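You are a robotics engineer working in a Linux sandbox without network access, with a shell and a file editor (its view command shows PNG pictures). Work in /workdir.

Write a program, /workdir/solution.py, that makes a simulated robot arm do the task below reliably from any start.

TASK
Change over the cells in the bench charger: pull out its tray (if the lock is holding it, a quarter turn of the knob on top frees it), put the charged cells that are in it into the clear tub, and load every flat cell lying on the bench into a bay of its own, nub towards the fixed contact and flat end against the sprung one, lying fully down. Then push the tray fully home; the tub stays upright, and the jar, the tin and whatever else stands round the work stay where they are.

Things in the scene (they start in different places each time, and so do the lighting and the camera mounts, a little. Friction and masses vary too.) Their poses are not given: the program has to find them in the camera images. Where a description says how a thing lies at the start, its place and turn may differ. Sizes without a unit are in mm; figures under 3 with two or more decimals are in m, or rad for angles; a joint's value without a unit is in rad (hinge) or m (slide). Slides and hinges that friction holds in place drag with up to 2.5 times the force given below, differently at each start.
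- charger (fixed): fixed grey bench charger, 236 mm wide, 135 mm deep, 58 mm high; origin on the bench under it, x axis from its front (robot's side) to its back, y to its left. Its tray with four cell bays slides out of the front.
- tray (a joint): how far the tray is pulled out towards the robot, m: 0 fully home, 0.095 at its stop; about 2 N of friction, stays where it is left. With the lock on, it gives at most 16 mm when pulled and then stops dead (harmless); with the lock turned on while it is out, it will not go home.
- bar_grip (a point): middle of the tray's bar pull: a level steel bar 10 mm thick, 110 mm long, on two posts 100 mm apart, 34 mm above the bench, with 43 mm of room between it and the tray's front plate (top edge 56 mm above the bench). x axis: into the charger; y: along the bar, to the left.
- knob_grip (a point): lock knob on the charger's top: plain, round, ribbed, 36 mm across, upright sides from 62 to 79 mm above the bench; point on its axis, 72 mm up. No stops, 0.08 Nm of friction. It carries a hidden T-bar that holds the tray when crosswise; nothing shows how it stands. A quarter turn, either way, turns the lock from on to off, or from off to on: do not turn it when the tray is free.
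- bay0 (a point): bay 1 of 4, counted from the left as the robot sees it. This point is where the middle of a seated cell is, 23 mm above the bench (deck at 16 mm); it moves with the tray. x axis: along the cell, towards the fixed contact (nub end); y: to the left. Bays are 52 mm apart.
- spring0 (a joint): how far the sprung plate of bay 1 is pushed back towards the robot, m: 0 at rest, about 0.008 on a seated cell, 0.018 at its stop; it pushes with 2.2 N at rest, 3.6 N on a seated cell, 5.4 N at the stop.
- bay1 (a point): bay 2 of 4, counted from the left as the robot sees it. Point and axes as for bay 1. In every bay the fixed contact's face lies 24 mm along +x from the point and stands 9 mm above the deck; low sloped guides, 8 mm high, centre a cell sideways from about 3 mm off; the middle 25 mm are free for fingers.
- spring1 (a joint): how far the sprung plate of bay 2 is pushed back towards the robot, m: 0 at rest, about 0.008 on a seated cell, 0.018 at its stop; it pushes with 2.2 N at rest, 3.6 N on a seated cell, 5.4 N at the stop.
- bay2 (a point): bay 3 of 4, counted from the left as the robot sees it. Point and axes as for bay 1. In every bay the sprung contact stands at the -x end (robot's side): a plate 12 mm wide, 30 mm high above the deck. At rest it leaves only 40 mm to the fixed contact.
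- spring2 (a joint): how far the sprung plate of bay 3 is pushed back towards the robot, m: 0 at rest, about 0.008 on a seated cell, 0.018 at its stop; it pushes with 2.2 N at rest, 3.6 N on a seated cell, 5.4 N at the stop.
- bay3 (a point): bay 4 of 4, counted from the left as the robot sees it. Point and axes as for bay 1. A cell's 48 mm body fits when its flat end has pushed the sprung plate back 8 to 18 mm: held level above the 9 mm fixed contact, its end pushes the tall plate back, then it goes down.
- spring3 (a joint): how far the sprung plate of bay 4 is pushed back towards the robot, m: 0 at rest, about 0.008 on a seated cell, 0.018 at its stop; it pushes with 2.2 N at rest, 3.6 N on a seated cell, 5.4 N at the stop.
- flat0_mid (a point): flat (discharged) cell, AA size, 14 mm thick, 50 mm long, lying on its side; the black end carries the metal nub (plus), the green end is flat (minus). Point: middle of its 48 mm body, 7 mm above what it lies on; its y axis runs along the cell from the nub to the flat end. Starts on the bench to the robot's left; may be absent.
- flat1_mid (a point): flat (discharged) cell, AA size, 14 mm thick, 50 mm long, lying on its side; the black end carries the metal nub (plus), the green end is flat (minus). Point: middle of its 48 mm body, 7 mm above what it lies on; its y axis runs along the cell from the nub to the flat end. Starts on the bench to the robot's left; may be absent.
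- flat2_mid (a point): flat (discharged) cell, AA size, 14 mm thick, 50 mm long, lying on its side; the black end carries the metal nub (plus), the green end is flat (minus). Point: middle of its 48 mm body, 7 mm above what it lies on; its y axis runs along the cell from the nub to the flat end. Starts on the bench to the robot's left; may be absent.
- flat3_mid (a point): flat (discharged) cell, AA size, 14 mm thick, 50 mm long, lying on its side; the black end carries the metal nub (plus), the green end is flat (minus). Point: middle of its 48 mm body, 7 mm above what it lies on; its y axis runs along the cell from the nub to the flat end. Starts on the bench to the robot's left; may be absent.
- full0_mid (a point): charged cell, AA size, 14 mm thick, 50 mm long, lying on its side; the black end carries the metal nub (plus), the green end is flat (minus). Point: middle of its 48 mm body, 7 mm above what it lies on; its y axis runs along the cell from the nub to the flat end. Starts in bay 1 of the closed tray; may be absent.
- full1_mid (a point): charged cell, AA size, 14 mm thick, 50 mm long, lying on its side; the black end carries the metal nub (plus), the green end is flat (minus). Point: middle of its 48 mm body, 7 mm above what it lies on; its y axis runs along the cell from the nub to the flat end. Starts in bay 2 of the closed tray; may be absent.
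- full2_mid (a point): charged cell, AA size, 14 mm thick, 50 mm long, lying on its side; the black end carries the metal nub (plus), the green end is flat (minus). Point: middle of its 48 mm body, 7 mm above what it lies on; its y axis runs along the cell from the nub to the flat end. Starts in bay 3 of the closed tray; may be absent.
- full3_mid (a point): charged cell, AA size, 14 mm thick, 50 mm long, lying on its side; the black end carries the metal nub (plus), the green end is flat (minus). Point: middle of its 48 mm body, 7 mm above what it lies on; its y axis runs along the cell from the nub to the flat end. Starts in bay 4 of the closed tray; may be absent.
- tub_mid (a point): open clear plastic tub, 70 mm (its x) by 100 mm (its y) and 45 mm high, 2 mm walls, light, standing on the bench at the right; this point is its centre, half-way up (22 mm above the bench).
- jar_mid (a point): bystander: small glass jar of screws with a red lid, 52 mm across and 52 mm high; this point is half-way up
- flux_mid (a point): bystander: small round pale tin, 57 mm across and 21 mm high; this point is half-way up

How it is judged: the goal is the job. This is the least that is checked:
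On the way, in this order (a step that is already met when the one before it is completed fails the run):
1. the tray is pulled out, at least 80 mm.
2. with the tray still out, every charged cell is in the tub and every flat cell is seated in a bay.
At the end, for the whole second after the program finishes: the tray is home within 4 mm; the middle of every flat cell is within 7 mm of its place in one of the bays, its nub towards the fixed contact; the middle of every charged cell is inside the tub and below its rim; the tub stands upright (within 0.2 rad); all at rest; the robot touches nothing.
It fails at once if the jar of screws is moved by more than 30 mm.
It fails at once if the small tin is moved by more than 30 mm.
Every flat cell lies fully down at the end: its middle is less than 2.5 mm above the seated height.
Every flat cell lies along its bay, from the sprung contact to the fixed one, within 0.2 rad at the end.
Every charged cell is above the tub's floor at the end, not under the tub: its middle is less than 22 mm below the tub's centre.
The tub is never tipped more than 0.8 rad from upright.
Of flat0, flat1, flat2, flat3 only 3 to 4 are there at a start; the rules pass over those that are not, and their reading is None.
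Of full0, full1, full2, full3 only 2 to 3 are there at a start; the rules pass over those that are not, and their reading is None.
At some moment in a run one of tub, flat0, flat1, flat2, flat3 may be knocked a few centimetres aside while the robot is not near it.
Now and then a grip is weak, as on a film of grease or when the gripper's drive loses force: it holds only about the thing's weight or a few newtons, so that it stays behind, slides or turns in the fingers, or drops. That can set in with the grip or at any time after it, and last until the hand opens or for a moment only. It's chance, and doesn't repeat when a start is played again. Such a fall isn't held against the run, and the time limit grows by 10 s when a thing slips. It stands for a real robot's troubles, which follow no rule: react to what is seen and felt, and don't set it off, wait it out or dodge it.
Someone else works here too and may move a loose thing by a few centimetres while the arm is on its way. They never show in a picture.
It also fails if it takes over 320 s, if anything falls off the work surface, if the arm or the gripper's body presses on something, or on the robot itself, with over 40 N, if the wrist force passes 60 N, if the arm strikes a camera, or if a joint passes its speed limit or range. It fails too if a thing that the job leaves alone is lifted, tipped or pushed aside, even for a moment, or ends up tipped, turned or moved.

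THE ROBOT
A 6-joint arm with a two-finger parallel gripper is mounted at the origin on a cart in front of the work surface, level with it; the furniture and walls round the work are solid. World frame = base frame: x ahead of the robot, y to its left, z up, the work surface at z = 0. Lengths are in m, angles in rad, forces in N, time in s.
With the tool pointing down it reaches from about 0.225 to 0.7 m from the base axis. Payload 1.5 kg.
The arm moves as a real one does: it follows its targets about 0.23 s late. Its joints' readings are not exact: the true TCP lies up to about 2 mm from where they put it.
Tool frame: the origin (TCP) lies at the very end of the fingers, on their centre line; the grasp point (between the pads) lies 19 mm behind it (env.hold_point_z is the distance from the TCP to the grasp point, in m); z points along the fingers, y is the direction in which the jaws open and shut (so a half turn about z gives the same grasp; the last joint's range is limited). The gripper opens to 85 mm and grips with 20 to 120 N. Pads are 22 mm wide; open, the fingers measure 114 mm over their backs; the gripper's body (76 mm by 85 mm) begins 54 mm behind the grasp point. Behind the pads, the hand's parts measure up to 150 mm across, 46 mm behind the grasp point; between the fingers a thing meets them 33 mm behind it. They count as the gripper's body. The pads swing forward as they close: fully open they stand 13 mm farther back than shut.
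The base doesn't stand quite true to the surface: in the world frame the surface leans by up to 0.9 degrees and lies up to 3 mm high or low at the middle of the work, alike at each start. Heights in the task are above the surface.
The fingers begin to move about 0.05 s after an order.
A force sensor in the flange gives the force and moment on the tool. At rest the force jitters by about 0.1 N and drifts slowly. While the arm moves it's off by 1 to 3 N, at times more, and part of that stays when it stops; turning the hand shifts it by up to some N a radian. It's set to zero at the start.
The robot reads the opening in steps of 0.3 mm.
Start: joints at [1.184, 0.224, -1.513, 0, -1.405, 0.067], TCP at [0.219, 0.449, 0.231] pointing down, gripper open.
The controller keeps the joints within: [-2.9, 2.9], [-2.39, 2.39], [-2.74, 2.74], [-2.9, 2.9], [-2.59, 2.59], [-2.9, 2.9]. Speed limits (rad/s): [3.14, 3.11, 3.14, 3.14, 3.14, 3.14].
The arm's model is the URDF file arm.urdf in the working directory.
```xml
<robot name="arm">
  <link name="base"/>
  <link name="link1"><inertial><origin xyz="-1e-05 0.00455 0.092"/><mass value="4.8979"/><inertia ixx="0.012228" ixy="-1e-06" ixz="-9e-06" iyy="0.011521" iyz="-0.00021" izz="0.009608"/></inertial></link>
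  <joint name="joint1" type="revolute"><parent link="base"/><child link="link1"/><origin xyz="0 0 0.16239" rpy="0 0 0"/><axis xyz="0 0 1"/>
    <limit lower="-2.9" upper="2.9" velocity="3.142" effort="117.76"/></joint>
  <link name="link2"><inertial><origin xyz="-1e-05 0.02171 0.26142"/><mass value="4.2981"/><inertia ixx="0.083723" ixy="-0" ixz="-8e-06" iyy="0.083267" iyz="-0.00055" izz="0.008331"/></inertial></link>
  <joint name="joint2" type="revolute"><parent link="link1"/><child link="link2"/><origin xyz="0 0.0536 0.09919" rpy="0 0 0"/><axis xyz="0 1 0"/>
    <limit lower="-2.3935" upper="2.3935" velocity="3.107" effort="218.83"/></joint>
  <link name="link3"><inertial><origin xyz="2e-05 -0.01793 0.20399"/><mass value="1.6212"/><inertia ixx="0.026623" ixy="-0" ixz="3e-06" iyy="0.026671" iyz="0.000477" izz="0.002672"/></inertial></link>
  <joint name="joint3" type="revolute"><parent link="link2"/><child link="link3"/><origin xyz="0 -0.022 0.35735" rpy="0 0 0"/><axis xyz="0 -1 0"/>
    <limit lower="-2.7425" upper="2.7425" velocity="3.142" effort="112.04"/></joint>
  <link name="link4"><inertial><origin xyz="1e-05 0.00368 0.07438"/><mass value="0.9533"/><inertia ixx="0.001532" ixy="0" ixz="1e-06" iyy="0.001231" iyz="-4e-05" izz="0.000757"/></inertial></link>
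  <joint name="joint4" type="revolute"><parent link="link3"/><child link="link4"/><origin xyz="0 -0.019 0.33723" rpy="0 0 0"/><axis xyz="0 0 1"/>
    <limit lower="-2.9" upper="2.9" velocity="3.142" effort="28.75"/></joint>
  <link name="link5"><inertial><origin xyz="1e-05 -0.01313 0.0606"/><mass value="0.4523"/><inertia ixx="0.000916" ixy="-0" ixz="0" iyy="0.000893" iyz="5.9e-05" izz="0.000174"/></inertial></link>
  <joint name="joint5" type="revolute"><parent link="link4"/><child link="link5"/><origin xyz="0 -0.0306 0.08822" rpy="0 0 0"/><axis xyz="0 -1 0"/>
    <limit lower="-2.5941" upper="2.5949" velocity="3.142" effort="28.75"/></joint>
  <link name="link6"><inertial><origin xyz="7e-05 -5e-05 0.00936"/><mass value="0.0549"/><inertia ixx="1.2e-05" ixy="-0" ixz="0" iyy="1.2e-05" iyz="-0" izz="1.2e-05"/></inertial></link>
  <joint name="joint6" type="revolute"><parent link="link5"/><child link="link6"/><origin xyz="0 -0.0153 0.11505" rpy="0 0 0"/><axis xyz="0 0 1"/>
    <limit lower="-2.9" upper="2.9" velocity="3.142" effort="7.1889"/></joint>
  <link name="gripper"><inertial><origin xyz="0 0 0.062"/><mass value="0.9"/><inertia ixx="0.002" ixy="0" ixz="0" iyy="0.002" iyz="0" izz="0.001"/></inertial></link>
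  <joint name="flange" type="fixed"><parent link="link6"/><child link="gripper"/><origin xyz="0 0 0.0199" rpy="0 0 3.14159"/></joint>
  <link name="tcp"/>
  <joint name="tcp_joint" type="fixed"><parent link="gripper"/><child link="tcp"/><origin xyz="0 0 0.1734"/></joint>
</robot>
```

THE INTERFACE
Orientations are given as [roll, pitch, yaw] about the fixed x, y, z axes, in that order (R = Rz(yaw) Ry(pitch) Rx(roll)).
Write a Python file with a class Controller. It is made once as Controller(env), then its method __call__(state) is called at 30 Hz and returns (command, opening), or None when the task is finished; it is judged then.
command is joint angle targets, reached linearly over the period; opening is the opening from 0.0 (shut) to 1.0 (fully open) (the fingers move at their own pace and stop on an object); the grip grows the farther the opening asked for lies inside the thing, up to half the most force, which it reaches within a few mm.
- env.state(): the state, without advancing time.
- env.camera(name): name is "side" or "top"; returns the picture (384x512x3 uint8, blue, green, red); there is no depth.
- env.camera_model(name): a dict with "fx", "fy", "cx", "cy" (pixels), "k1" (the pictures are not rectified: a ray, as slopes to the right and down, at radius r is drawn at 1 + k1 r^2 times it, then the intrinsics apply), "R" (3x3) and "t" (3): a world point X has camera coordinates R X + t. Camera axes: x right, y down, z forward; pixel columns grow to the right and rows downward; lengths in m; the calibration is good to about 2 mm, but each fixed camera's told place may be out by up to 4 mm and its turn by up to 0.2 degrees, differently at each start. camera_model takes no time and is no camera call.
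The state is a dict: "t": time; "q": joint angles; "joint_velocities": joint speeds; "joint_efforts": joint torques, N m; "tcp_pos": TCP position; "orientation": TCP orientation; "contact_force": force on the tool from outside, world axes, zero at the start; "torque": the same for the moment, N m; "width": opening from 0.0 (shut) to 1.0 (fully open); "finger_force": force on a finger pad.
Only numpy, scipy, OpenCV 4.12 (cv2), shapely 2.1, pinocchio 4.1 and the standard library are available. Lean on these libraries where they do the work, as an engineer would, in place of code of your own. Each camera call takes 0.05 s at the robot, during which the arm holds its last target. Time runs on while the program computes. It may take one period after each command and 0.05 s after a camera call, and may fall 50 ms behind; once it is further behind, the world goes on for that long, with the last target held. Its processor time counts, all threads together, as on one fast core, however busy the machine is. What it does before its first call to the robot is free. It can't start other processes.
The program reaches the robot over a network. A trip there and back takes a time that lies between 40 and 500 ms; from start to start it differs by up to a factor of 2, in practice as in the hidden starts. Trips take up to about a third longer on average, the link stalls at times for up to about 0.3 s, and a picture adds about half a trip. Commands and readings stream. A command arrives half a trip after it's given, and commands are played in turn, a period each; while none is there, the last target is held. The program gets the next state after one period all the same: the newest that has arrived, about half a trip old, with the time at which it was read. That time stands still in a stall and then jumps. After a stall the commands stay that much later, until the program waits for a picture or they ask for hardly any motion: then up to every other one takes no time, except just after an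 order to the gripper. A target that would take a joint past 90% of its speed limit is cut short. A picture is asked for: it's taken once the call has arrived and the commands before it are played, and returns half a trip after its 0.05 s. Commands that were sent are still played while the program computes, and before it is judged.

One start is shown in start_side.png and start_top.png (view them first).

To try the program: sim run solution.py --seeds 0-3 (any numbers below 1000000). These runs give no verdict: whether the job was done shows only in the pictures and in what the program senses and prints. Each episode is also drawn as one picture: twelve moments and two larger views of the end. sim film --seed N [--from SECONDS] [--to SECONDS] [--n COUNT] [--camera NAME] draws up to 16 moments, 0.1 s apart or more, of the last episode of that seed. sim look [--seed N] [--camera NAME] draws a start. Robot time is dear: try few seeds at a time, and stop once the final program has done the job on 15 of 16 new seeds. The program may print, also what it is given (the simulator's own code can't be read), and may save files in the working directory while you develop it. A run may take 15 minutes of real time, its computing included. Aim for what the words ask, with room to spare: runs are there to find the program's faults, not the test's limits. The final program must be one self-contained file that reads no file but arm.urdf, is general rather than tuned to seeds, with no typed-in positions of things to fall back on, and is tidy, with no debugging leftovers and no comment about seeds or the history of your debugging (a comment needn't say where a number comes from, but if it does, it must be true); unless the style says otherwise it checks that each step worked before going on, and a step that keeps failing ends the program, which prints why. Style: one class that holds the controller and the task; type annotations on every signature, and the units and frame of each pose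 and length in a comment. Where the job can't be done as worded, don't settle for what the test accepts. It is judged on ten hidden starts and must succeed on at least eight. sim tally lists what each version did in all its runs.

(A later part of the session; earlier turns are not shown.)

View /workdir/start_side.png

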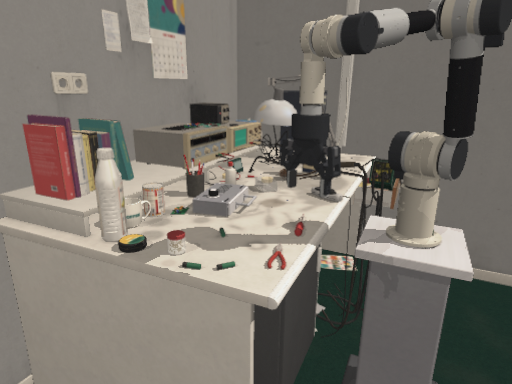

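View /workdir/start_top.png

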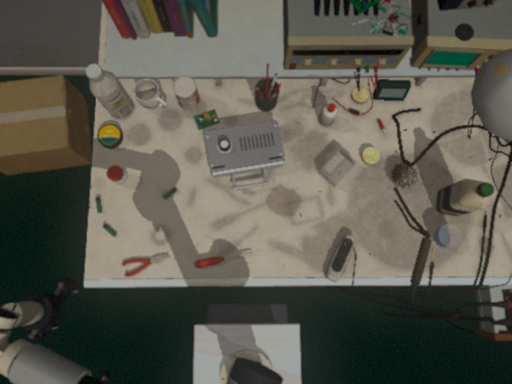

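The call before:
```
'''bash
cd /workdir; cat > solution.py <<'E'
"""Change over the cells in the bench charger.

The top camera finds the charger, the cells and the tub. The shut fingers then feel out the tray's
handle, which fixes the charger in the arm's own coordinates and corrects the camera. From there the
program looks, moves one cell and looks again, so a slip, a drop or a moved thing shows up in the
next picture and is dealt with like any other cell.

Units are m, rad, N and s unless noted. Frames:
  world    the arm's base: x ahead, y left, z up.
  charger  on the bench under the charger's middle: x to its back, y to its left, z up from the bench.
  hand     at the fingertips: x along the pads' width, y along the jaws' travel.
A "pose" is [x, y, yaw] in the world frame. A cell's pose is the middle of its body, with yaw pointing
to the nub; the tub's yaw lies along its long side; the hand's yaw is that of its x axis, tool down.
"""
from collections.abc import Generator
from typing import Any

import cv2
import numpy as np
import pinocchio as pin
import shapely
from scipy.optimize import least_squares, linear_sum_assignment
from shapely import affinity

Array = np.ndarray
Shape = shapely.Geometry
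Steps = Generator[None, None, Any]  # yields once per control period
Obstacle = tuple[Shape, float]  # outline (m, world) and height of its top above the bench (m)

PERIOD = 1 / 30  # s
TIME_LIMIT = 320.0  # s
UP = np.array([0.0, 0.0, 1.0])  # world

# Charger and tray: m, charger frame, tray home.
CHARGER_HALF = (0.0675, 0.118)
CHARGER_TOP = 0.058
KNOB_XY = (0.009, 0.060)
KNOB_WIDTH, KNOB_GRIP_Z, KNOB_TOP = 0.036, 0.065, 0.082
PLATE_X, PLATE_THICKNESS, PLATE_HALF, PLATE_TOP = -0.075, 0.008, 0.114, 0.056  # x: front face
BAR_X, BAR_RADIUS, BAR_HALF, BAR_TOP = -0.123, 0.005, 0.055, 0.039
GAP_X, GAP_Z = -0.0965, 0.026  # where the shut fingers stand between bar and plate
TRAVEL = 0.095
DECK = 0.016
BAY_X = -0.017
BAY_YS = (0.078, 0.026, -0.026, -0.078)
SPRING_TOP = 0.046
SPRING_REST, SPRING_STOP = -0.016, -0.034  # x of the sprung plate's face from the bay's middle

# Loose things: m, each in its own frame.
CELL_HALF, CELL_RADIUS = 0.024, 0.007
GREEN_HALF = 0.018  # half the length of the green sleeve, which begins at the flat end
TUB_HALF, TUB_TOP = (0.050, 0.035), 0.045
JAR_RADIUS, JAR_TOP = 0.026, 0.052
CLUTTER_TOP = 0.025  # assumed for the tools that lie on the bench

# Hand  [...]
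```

View /workdir/pics/o0.png

View /workdir/pics/o1.png

View /workdir/pics/e0.png

```text
0 [ 0.674  0.02  -0.177] tub [ 0.53  -0.267  1.134] 0.88 sweep gap 137 cells 22 way 0 [None, None, None, None, None, None, None, None, None, None, None, None, None, None, None, None, None, None, 0.036, 0.036, 0.036, 0.036] rmax 0.707 [1.66 0.69 2.7  0.1 ]
1 [0.572 0.03  0.51 ] tub [ 0.518 -0.264  1.484] 0.86 sweep gap 60 cells 22 way 0 [None, None, None, None, None, None, None, None, None, None, None, None, None, None, None, None, None, None, None, 0.036, 0.036, 0.036] rmax 0.697 [1.78 0.71 1.99 0.07]
2 [ 0.62  -0.049 -0.571] tub [ 0.413 -0.63   1.571] 0.8 sweep gap 449 cells 21 way 0 [None, None, None, None, None, None, None, None, None, None, None, None, None, None, None, None, None, None, 0.036, 0.036, 0.036] rmax 0.723 [1.05 0.61 2.85 0.1 ]
3 [ 0.672 -0.02   0.459] tub [ 0.494 -0.372  0.96 ] 0.88 sweep gap 136 cells 19 way 0 [None, None, None, None, None, None, None, None, None, None, None, None, None, None, None, None, None, 0.036, 0.036] rmax 0.714 [1.12 0.7  2.07 0.09]
4 [ 0.638 -0.025 -0.321] tub [ 0.437 -0.468  2.967] 0.81 sweep gap 327 cells 17 way 0 [None, None, None, None, None, None, None, None, None, None, None, None, None, 0.036, 0.036, 0.036, 0.036] rmax 0.702 [1.27 0.7  1.5  0.09]
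5 [ 0.643 -0.117 -0.351] tub [ 0.386 -0.462  2.531] 0.86 sweep gap 252 cells 19 way 0 [None, None, None, None, None, None, None, None, None, None, None, None, None, None, None, None, 0.036, 0.036, 0.036] rmax 0.694 [0.95 0.72 2.94 0.1 ]
6 [ 0.668 -0.117 -0.105] tub [ 0.476 -0.234  0.611] 0.86 sweep gap 0 cells 4 way 0 [0.036, 0.036, 0.036, 0.036] rmax 0.640 [1.67 0.75 0.17 0.1 ]
7 [ 0.579 -0.048  0.093] tub [ 0.452 -0.24   2.618] 0.91 sweep gap 8 cells 21 way 0 [None, None, None, None, None, None, None, None, None, None, None, None, None, None, None, None, None, None, 0.036, 0.036, 0.036] rmax 0.714 [1.21 0.75 2.79 0.09]
8 [ 0.686 -0.033 -0.27 ] tub [ 0.581 -0.339  1.571] 0.78 sweep gap 151 cells 20 way 0 [None, None, None, None, None, None, None, None, None, None, None, None, None, None, None, None, 0.036, 0.036, 0.03, 0.036] rmax 0.691 [1.26 0.69 2.17 0.07]
9 [0.635 0.017 0.484] tub [ 0.512 -0.357  2.356] 0.91 sweep gap 138 cells 23 way 0 [None, None, None, None, None, None, None, None, None, None, None, None, None, None, None, None, None, None, None, 0.036, 0.036, 0.036, 0.036] rmax 0.725 [1.12 0.6  3.04 0.11]
10 [ 0.626 -0.026 -0.451] tub [ 0.521 -0.357  1.484] 0.87 sweep gap 182 cells 22 way 0 [None, None, None, None, None, None, None, None, None, None, None, None, None, None, None, None, None, None, None, 0.036, 0.036, 0.036] rmax 0.705 [0.87 0.66 2.18 0.09]
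11 [ 0.617 -0.082 -0.033] tub [ 0.443 -0.225  1.134] 0.86 sweep gap 0 cells 18 way 0 [None, None, None, None, None, None, None, None, None, None, None, None, None, None, None, 0.036, 0.036, 0.036] rmax 0.667 [1.41 0.7  2.64 0.11]
12 [ 0.652 -0.075 -0.6  ] tub [ 0.602 -0.384  2.618] 0.86 sweep gap 160 cells 20 way 0 [None, None, None, None, None, None, None, None, None, None, None, None, None, None, None, None, None, 0.036, 0.036, 0.036] rmax 0.705 [1.15 0.7  3.09 0.1 ]
13 [ 0.682 -0.042 -0.085] tub [ 0.629 -0.309  2.007] 0.88 sweep gap 95 cells 24 way 0 [None, None, None, None, None, None, None, None, None, None, None, None, None, None, None, None, None, None, None, None, None, 0.036, 0.036, 0.036] rmax 0.727 [1.01 0.74 3.84 0.09]
14 [0.583 0.085 0.511] tub [ 0.599 -0.273  0.436] 0.82 sweep gap 170 cells 21 way 0 [None, None, None, None, None, None, None, None, None, None, None, None, None, None, None, None, None, 0.036, 0.036, 0.036, 0.036] rmax 0.705 [1.31 0.65 2.8  0.1 ]
15 [ 0.656  0.042 -0.175] tub [ 0.41  -0.423  2.531] 0.87 sweep gap 335 cells 5 way 2 [None, 0.036, None, None, 0.036] rmax 0.635 [1.22 0.67 0.11 0.08]
```

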